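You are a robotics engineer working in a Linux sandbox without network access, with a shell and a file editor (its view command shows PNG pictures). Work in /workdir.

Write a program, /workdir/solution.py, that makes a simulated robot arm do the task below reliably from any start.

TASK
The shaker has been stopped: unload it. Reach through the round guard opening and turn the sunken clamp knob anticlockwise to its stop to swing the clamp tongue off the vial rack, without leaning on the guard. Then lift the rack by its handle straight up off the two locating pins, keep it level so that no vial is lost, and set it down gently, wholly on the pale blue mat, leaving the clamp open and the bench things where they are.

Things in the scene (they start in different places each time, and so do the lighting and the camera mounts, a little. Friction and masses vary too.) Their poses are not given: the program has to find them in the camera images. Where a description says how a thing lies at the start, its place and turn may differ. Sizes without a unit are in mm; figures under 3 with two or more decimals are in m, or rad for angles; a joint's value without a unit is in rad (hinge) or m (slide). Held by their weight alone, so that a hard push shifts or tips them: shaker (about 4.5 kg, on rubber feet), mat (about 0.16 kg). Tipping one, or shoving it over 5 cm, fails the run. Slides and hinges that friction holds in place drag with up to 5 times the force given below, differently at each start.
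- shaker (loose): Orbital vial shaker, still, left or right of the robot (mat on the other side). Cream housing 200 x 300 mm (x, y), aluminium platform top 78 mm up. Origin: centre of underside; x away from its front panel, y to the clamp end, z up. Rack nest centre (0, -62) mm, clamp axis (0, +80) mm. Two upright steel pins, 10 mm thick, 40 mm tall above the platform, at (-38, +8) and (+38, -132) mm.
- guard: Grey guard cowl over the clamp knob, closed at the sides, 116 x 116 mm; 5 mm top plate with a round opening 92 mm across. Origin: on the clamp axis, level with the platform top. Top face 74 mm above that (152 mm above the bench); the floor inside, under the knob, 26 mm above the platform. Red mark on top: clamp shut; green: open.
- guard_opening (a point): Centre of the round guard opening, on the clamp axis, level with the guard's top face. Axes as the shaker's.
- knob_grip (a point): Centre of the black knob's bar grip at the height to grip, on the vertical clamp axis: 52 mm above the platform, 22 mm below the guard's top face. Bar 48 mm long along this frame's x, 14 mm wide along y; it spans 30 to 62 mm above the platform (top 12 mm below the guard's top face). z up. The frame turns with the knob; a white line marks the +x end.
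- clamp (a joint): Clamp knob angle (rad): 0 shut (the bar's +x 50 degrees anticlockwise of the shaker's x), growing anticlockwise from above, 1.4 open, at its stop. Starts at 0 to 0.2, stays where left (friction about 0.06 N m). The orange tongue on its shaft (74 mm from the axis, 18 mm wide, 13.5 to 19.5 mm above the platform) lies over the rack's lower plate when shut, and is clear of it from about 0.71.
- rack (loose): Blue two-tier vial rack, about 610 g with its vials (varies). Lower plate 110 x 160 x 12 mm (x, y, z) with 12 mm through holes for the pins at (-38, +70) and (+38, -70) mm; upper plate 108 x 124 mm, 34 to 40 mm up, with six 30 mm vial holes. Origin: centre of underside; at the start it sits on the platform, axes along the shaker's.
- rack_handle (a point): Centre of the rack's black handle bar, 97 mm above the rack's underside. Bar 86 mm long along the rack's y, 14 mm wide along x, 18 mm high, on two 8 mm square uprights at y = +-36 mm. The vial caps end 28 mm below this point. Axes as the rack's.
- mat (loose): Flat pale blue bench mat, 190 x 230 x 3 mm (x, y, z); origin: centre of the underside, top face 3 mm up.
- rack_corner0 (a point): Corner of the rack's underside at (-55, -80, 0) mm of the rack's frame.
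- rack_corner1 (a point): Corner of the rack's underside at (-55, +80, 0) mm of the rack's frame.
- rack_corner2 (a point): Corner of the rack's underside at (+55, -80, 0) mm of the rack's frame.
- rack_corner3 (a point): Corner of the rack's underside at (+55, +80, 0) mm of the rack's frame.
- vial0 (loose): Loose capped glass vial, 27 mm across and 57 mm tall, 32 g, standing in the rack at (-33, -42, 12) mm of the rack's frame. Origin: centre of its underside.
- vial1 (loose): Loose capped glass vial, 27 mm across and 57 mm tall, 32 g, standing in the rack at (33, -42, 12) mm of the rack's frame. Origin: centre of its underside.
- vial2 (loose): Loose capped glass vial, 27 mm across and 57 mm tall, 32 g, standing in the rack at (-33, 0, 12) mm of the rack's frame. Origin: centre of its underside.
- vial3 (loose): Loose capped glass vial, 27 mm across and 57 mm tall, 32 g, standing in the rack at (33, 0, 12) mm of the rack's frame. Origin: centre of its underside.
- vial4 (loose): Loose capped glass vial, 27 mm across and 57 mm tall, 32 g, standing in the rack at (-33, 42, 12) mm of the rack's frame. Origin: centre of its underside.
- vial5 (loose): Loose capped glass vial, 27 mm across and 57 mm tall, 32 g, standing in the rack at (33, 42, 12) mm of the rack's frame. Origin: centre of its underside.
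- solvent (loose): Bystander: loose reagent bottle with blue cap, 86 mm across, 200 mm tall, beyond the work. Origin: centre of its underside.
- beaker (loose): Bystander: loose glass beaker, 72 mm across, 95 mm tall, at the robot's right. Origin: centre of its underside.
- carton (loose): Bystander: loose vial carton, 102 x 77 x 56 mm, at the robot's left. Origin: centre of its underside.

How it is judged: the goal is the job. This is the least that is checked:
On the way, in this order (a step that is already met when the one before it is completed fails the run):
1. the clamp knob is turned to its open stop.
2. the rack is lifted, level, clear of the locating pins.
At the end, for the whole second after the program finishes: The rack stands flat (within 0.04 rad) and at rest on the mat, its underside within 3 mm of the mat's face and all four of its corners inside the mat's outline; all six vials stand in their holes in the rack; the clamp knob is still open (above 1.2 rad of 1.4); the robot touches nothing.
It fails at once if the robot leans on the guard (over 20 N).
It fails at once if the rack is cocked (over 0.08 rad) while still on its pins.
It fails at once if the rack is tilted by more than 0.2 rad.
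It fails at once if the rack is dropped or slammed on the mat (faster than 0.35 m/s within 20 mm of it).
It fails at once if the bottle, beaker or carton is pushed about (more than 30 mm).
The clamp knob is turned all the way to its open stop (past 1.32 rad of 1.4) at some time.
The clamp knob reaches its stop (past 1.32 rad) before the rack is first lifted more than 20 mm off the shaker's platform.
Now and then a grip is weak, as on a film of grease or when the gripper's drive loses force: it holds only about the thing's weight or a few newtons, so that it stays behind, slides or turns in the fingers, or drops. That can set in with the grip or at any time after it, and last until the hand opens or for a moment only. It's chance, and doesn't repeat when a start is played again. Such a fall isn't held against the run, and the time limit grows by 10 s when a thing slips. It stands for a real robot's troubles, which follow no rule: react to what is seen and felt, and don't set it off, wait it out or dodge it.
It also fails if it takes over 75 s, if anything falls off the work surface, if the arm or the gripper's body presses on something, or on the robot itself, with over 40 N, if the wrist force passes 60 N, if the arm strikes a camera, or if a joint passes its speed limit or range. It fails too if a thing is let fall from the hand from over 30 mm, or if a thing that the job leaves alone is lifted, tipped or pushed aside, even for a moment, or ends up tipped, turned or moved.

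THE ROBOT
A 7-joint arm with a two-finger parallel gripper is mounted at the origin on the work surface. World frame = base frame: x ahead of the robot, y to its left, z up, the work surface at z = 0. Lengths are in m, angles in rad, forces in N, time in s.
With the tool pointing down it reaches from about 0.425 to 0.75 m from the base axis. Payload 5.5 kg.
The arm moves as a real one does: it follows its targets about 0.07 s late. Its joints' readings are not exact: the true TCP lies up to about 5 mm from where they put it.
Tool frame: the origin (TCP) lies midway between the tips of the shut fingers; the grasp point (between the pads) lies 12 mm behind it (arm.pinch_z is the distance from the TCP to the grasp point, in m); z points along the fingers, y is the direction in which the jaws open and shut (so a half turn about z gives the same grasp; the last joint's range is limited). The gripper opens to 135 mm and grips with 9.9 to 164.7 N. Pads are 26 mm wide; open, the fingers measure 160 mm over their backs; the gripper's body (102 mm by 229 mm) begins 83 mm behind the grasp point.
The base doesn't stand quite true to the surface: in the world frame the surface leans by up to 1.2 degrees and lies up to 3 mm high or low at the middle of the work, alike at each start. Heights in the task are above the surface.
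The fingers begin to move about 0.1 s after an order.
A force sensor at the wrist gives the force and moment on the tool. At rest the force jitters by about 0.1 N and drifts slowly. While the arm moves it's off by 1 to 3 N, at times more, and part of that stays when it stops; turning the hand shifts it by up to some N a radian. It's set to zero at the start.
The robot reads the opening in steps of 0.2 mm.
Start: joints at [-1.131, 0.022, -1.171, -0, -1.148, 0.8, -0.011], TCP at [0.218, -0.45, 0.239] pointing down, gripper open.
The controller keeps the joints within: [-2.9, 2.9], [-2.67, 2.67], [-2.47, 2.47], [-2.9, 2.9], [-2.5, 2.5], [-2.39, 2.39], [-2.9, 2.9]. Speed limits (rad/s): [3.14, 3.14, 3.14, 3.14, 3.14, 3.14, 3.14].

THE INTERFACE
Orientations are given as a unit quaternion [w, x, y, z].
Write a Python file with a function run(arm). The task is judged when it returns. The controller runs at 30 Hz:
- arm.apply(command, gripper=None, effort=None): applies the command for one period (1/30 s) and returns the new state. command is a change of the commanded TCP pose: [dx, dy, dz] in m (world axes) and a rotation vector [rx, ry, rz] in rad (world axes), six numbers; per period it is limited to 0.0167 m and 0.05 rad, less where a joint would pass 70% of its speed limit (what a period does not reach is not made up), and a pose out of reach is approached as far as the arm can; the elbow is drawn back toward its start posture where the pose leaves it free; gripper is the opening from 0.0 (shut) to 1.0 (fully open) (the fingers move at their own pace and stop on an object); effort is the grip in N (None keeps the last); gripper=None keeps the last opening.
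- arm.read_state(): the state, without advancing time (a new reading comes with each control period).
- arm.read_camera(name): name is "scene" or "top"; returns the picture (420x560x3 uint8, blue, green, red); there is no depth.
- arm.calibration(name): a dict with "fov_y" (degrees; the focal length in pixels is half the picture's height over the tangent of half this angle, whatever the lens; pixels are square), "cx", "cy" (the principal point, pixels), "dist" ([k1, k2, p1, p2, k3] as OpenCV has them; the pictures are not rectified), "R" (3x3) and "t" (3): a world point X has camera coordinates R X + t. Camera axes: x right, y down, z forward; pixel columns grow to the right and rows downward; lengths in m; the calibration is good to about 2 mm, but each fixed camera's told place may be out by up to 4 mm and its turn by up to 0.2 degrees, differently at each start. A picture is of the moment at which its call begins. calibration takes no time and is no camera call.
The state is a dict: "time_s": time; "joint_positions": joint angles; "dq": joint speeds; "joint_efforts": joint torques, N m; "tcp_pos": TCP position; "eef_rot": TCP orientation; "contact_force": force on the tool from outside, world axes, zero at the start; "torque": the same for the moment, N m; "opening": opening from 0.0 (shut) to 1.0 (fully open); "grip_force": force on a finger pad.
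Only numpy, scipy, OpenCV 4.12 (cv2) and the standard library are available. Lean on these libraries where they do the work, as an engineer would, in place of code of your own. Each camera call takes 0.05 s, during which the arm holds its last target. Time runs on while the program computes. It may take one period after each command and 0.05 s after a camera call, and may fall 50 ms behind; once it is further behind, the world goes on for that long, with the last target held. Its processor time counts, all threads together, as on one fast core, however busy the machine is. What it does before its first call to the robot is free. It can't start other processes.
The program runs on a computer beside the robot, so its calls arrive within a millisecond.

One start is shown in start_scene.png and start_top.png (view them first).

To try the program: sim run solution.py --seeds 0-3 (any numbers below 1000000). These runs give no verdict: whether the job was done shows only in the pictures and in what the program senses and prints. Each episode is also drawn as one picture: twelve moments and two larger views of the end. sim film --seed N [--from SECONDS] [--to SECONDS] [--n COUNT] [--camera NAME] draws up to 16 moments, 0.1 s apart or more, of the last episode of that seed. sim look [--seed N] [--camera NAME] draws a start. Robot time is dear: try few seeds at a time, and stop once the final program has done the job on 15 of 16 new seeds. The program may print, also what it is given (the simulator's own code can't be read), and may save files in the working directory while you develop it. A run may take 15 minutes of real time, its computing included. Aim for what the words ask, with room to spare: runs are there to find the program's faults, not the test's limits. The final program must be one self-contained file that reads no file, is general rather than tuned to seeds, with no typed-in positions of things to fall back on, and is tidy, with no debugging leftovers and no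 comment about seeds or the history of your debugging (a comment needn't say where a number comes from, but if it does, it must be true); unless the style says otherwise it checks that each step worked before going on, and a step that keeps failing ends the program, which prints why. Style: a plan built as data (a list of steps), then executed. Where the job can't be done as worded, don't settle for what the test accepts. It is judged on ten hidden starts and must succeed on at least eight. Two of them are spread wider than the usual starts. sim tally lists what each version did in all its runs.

View /workdir/start_scene.png

View /workdir/start_top.png

```bash
cd /workdir; ls -la; sim --help; nproc; python3 -c "import numpy, scipy, cv2; print(numpy.__version__, scipy.__version__, cv2.__version__)"
```

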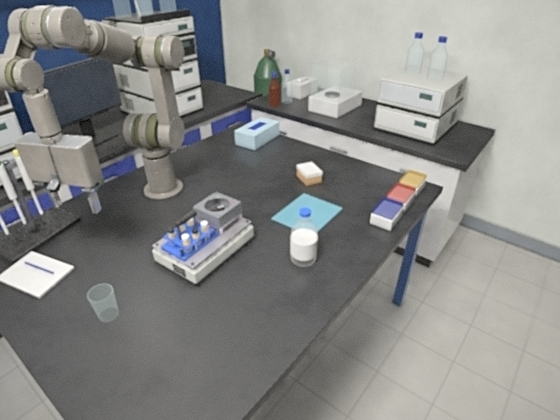

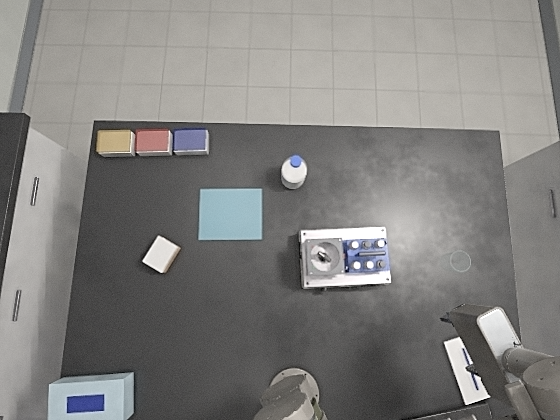

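```text
total 660
drwxr-xr-x  3 agent agent   4096 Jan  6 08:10 .
drwxr-xr-x 23 root  root    4096 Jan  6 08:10 ..
drwxr-xr-x  2 agent agent   4096 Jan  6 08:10 pics
-rw-r--r--  1 agent agent 336421 Jan  1  1970 start_scene.png
-rw-r--r--  1 agent agent 323309 Jan  1  1970 start_top.png
usage: sim [-h] {run,look,film,tally} ...

positional arguments:
  {run,look,film,tally}

options:
  -h, --help            show this help message and exit
4
2.3.5 1.16.1 4.12.0
```

```bash
cd /workdir; sim run --help; sim look --help; sim film --help; sim tally; ls pics
cat > probe.py <<'E'
import numpy as np, cv2, pickle, os, time
def run(arm):
    d={}
    for c in ("scene","top"):
        d[c]=[arm.read_camera(c) for _ in range(4)]
        d[c+"_cal"]=arm.calibration(c)
    d["state"]=arm.read_state()
    print(d["scene_cal"],d["top_cal"],d["state"],arm.pinch_z,[a for a in dir(arm) if not a.startswith('_')])
    os.makedirs("data",exist_ok=True)
    n=len(os.listdir("data"))
    pickle.dump(d,open(f"data/p{n}_{int(time.time()*1000)%100000}.pkl","wb"))
E
sim run probe.py --seeds 0-1; ls data pics
```

```text
usage: sim run [-h] [--seeds SEEDS] [--film] program

positional arguments:
  program

options:
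  -h, --help     show this help message and exit
  --seeds SEEDS
  --film
usage: sim look [-h] [--seed SEED] [--camera CAMERA]

options:
  -h, --help       show this help message and exit
  --seed SEED
  --camera CAMERA
usage: sim film [-h] [--seed SEED] [--from START] [--to STOP] [--n N]
                [--camera CAMERA]

options:
  -h, --help       show this help message and exit
  --seed SEED
  --from START
  --to STOP
  --n N
  --camera CAMERA
no runs yet
seed 0: ran (1.7 s)
  peaks (forces smoothed over 0.04 s; joint_speed as a share of its limit): {'wrist_N': 0.03, 'joint_speed': 0.0}
  printed:
    {'fov_y': 57.34815896922722, 'cx': 279.08445594364395, 'cy': 211.10918874283598, 'dist': array([-0.0813916,  0.       ,  0.       ,  0.       ,  0.       ]), 'R': array([[ 0.77707567,  0.6293756 , -0.00630572],
           [ 0.36876805, -0.46338263, -0.80578326],
           [-0.51006228,  0.62382922, -0.59217698]]), 't': array([-0.49982839, -0.09653371,  1.69067885])} {'fov_y': 62.579117956950185, 'cx': 276.89630874438717, 'cy': 208.21040719650878, 'dist': array([-0.02129106,  0.        ,  0.        ,  0.        ,  0.        ]), 'R': array([[-0.00590252, -0.99982156,  0.01794479],
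           [-0.98277226,  0.00248501, -0.184804  ],
           [ 0.18472643, -0.01872645, -0.98261155]]), 't': array([0.04753752, 0.61712869, 1.1515591 ])} {'time_s': 0.4, 'joint_positions': array([-1.13139691e+00,  2.29785085e-02, -1.17156735e+00,  7.72502319e-05,
           -1.14812599e+00,  8.00198795e-01, -1.14263176e-02]), 'dq': array([-4.11904000e-05,  4.94240451e-05,  3.48477184e-04, -3.59868709e-04,
            1.19848434e-04,  1.88992023e-04, -1.00249391e-03]), 'joint_efforts': array([ 2.70093203e-01, -5.84670853e+01,  3.97257145e+01, -1.67973147e+00,
            6.08355967e+00,  1.17926491e-01,  1.87628618e-03]), 'tcp_pos': array([ 0.2177219 , -0.44972325,  0.23796646]), 'eef_rot': array([-5.18059424e-04,  5.31161585e-01,  8.47270300e-01,  3.75789580e-04]), 'contact_force': array([0.02941099, 0.06667921, 0.03201373]), 'torque': array([-0.00854021,  0.00401322, -0.00650094]), 'grip_force': 0.0, 'opening': 0.9999260136134951} 0.0115 ['Unreachable', 'apply', 'calibration', 'pinch_z', 'read_camera', 'read_state']
seed 1: ran (1.7 s)
  peaks (forces smoothed over 0.04 s; joint_speed as a share of its limit): {'wrist_N': 0.03, 'joint_speed': 0.0}
  printed:
    {'fov_y': 57.34815896922722, 'cx': 279.08445594364395, 'cy': 211.10918874283598, 'dist': array([-0.0813916,  0.       ,  0.       ,  0.       ,  0.       ]), 'R': array([[ 7.83933912e-01,  6.20844111e-01, -4.59025995e-04],
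           [ 3.51850931e-01, -4.44887717e-01, -8.23575037e-01],
           [-5.11515927e-01,  6.45466892e-01, -5.67207147e-01]]), 't': array([-0.50831382, -0.08437073,  1.6816919 ])} {'fov_y': 62.579117956950185, 'cx': 276.89630874438717, 'cy': 208.21040719650878, 'dist': array([-0.02129106,  0.        ,  0.        ,  0.        ,  0.        ]), 'R': array([[-0.01990976, -0.99972053,  0.01274616],
           [-0.98104403,  0.01707672, -0.19303108],
           [ 0.19275947, -0.01634775, -0.98110985]]), 't': array([0.06911178, 0.61505276, 1.17146096])} {'time_s': 0.4, 'joint_positions': array([-1.13140756e+00,  2.29881808e-02, -1.17158134e+00,  6.47457868e-05,
           -1.14814370e+00,  8.00185183e-01, -1.13817565e-02]), 'dq': array([-3.50142836e-05, -4.51580595e-04,  4.37140371e-05, -7.40229362e-05,
            9.32934189e-04,  7.54184455e-04, -3.29525133e-04]), 'joint_efforts': array([ 2.69018730e-01, -5.84655705e+01,  3.97303763e+01, -1.67685106e+00,
            6.08643887e+00,  1.12076902e-01, -1.22537617e-03]), 'tcp_pos': array([ 0.21770759, -0.44972032,  0.23795319]), 'eef_rot': array([-5.32885015e-04,  5.31186921e-01,  8.47254406e-01,  3.78397497e-04]), 'contact_force': array([ 0.10976553,  0.00200632, -0.0285927 ]), 'torque': array([0.00950401, 0.00311306, 0.00947241]), 'grip_force': 0.0, 'opening': 0.9999260136134951} 0.0115 ['Unreachable', 'apply', 'calibration', 'pinch_z', 'read_camera', 'read_state']
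2 run
data:
p0_78638.pkl
p1_78804.pkl

pics:
```

```bash
cd /workdir; sed -i '/print(/d' probe.py; sim run probe.py --seeds 2-11 | grep -v peaks; ls data pics . 
cat > view.py <<'E'
import pickle,glob,cv2,numpy as np
fs=sorted(glob.glob('data/p*.pkl'),key=lambda f:int(f.split('/p')[1].split('_')[0]))
D=[pickle.load(open(f,'rb')) for f in fs]
if __name__=="__main__":
  for c in("top","scene"):
    ims=[d[c][0] for d in D]
    cv2.imwrite(f'm_{c}.png',np.vstack([np.hstack(ims[i:i+3]) for i in range(0,12,3)]))
E
python3 view.py
```

View /workdir/m_top.png

View /workdir/m_scene.png

```text
seed 2: ran (1.7 s)
seed 3: ran (1.7 s)
seed 4: ran (1.7 s)
seed 5: ran (1.7 s)
seed 6: ran (1.7 s)
seed 7: ran (1.7 s)
seed 8: ran (1.7 s)
seed 9: ran (1.7 s)
seed 10: ran (1.7 s)
seed 11: ran (1.7 s)
10 run
.:
data
pics
probe.py
start_scene.png
start_top.png

data:
p0_78638.pkl
p10_24177.pkl
p11_24490.pkl
p1_78804.pkl
p2_5024.pkl
p3_5333.pkl
p4_5362.pkl
p5_5364.pkl
p6_16431.pkl
p7_16972.pkl
p8_17043.pkl
p9_17385.pkl

pics:
```

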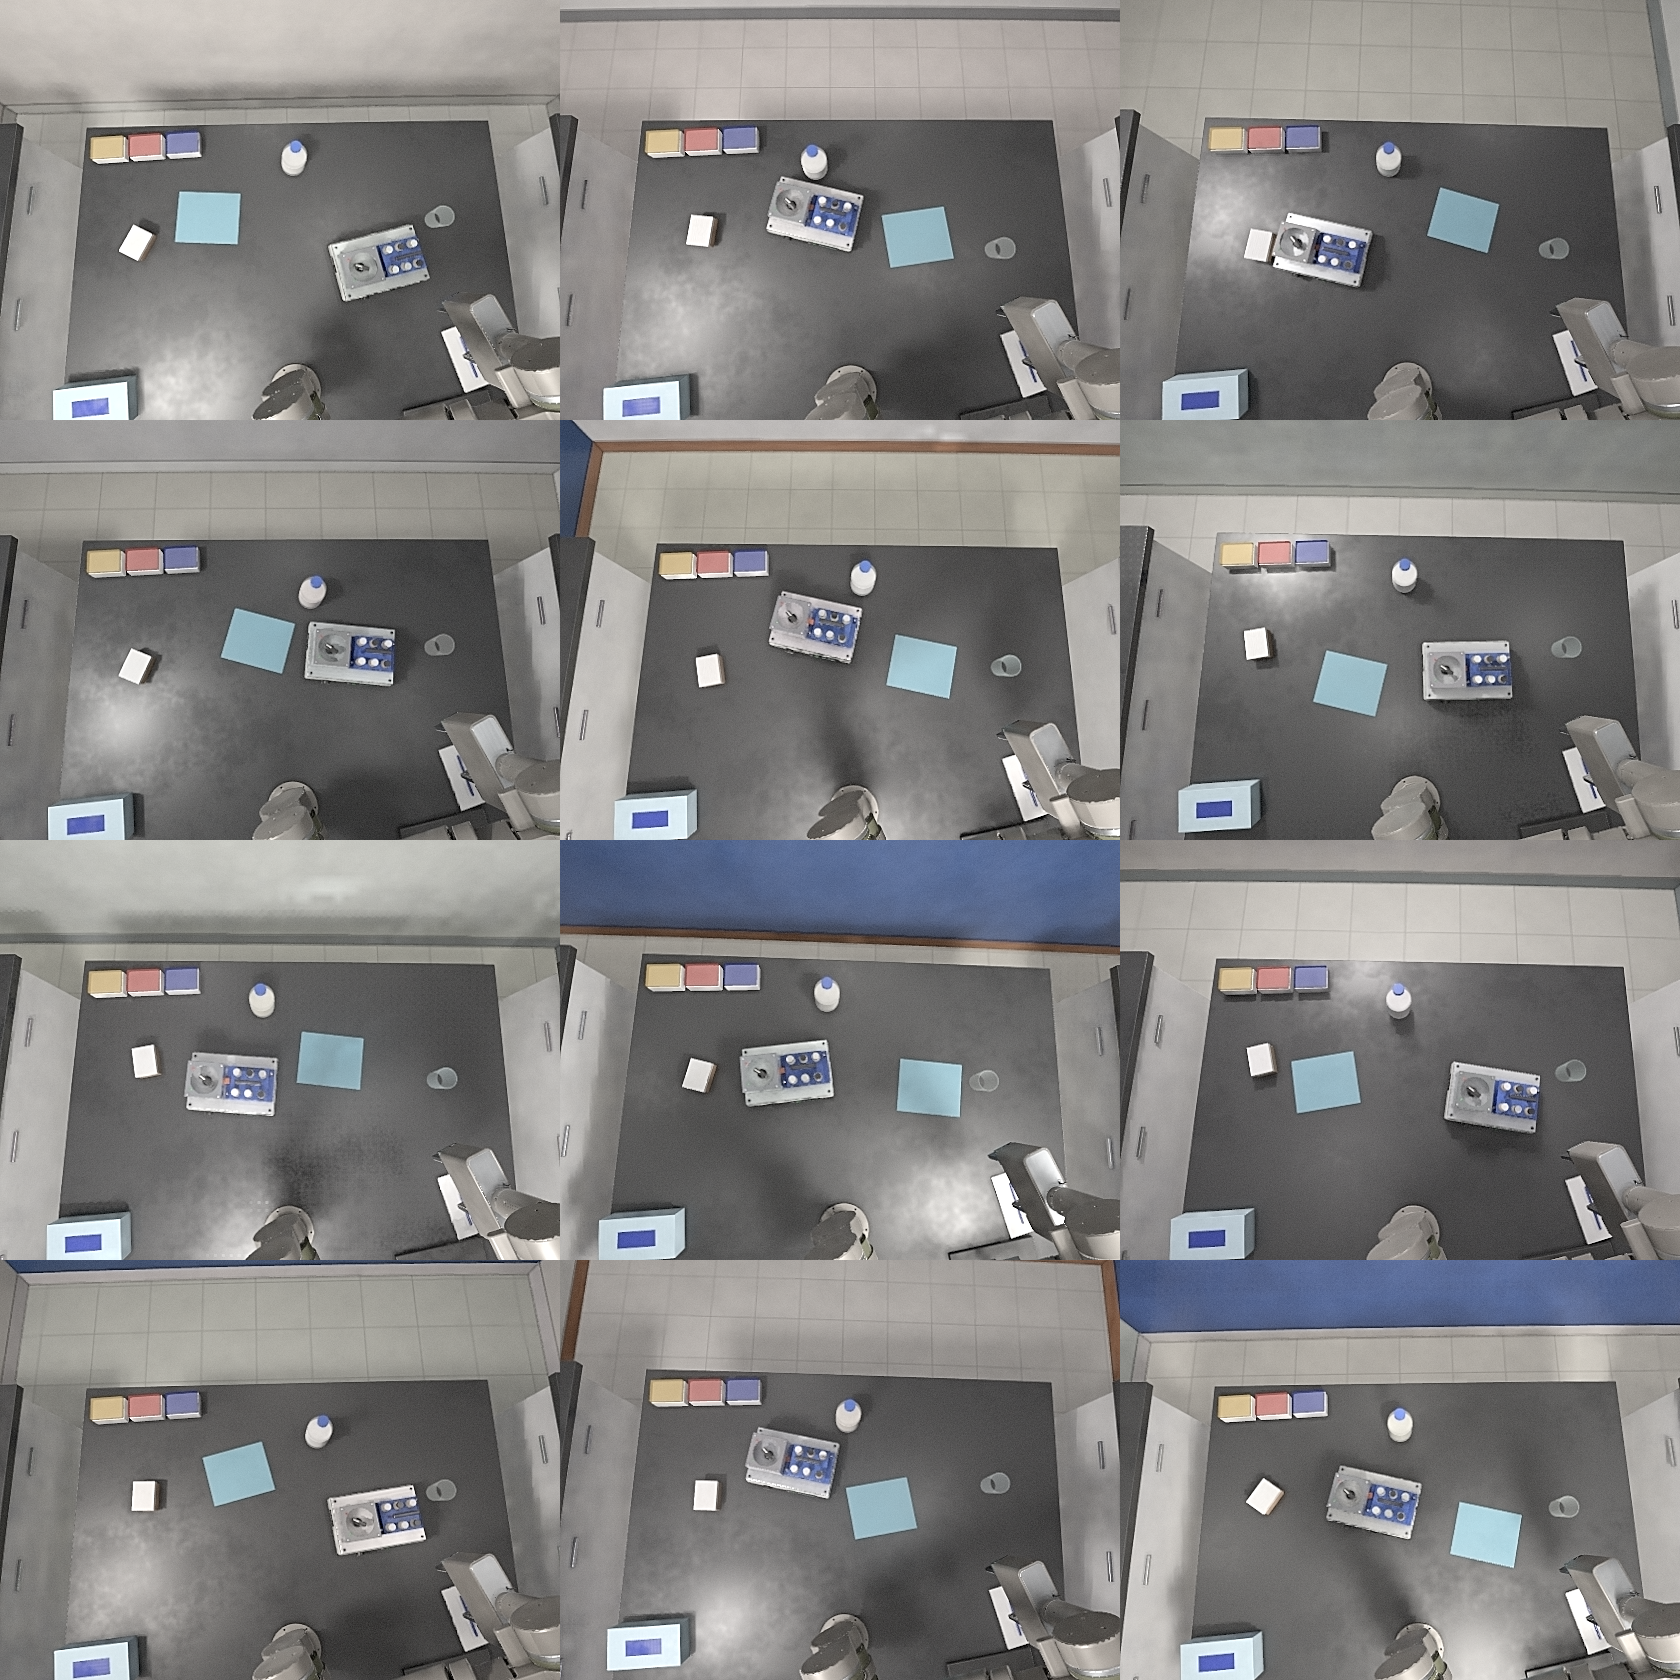

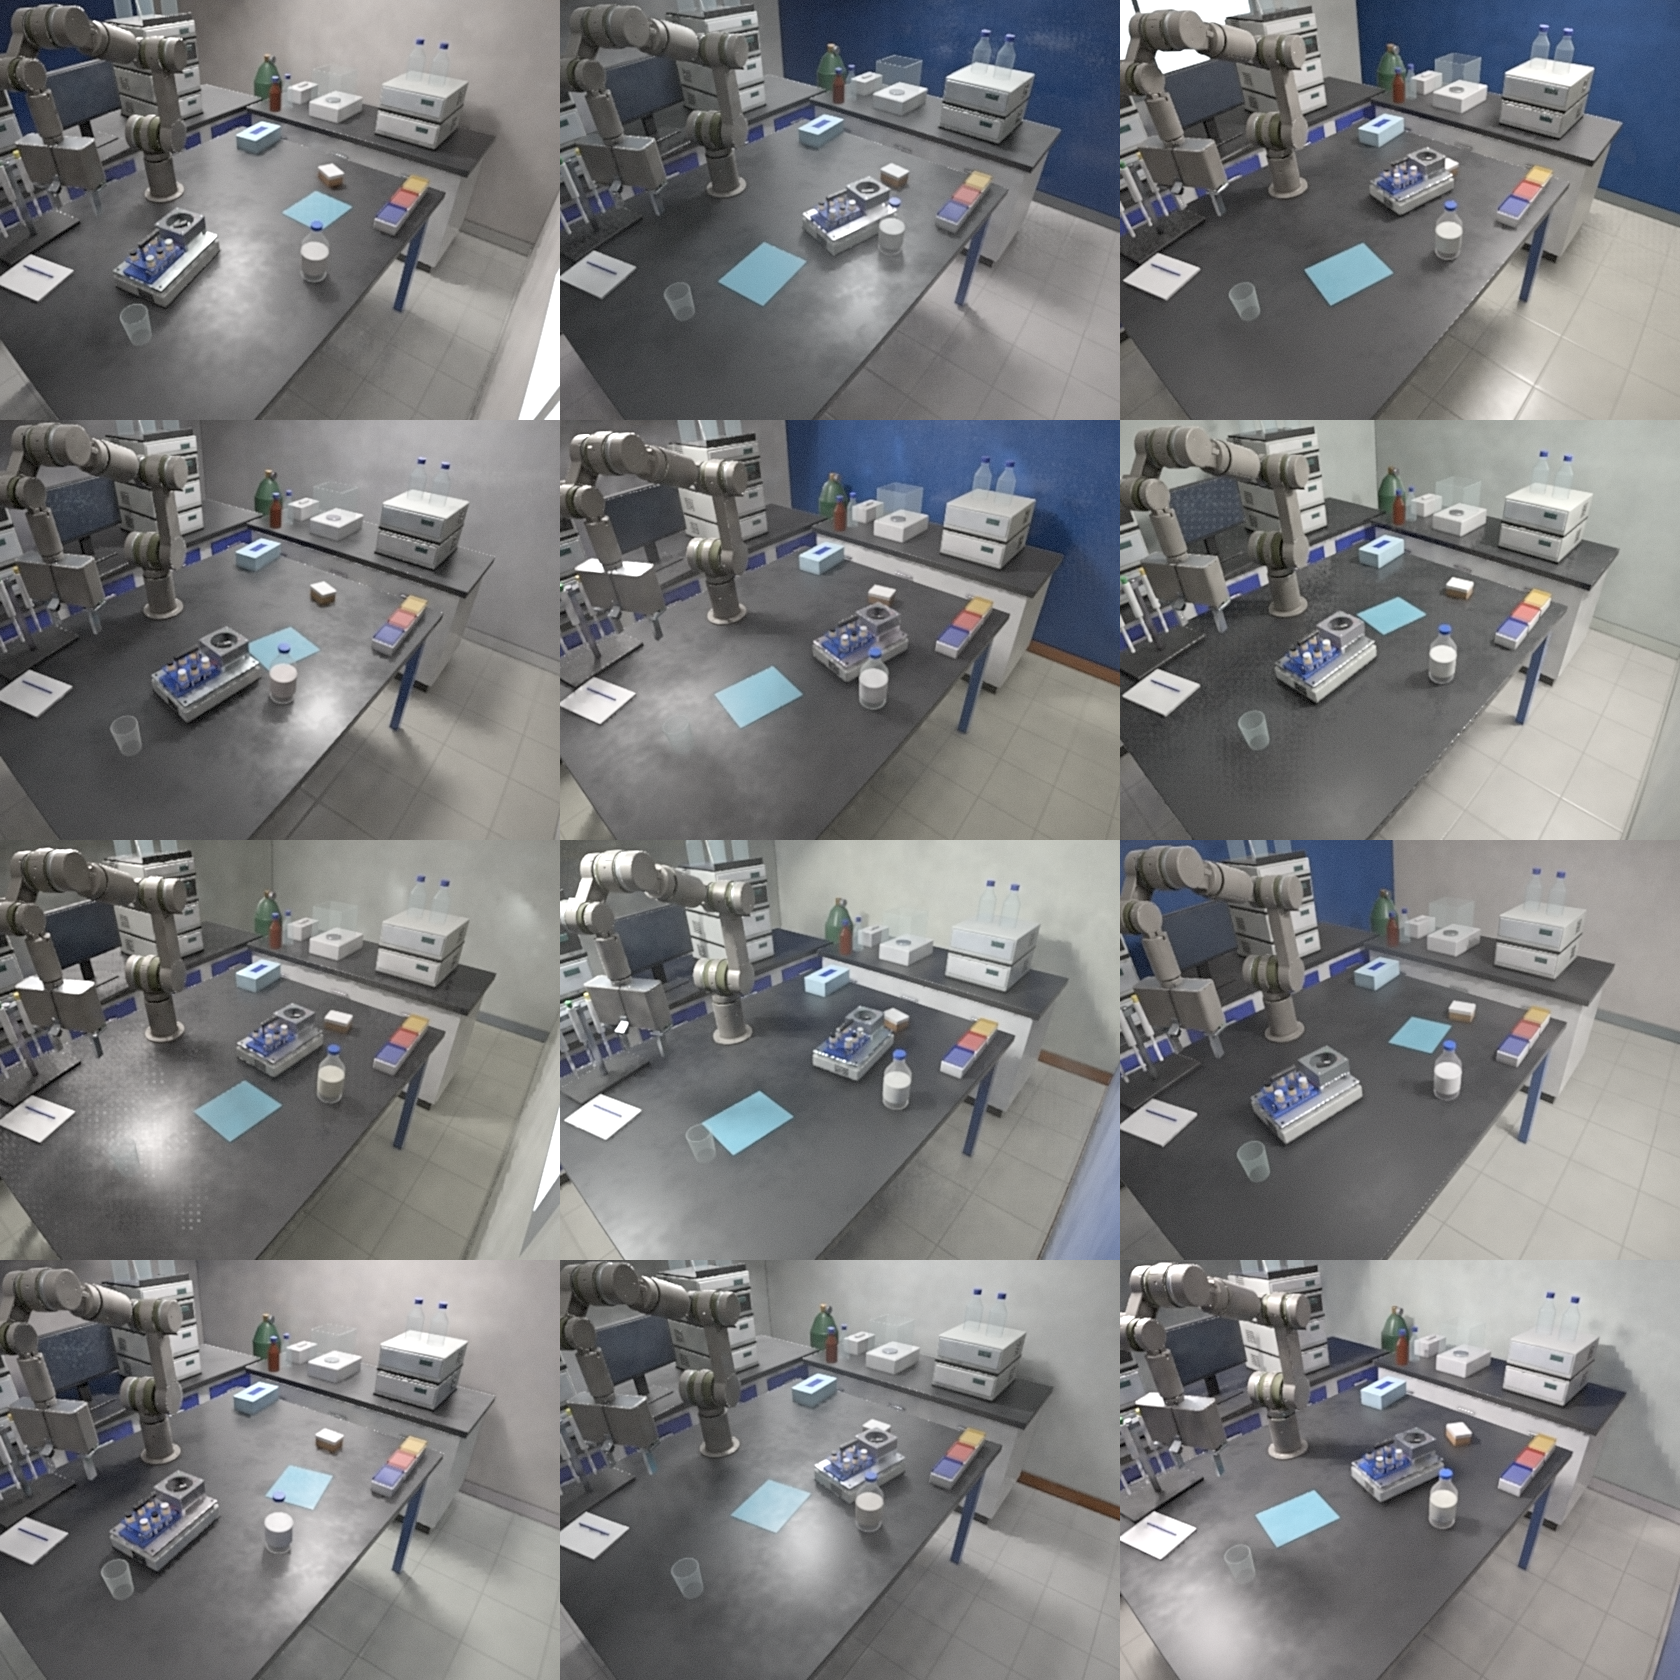

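```bash
cd /workdir; cat > v2.py <<'E'
from view import *
def proj(cal,P):
    f=210/np.tan(np.radians(cal['fov_y'])/2)
    K=np.array([[f,0,cal['cx']],[0,f,cal['cy']],[0,0,1]])
    return cv2.projectPoints(np.asarray(P,float).reshape(-1,3),cv2.Rodrigues(cal['R'])[0],cal['t'],K,cal['dist'])[0].reshape(-1,2)
if __name__=="__main__":
  cs=[(378,262),(256,213),(203,250),(350,233),(256,207),(347,250),(232,243),(227,232),(372,257),(378,260),(233,202),(253,242)]
  ss=[(165,250),(290,210),(290,180),(205,250),(300,220),(205,235),(280,200),(293,200),(187,252),(163,258),(300,202),(278,203)]
  for c,cc in(("top",cs),("scene",ss)):
    ims=[]
    for d,(u,v) in zip(D,cc):
        im=np.mean(d[c],0).astype(np.uint8)
        ims.append(cv2.resize(im[v-50:v+50,u-62:u+62],None,fx=5,fy=5,interpolation=cv2.INTER_CUBIC))
    cv2.imwrite(f'm_{c}.png',np.vstack([np.hstack(ims[i:i+3]) for i in range(0,12,3)]))
    print(np.std(np.array(D[0][c],float),0).mean())
E
python3 v2.py
```

View /workdir/m_top.png

View /workdir/m_scene.png

```text
2.004731845240728
1.9012943278789494
```

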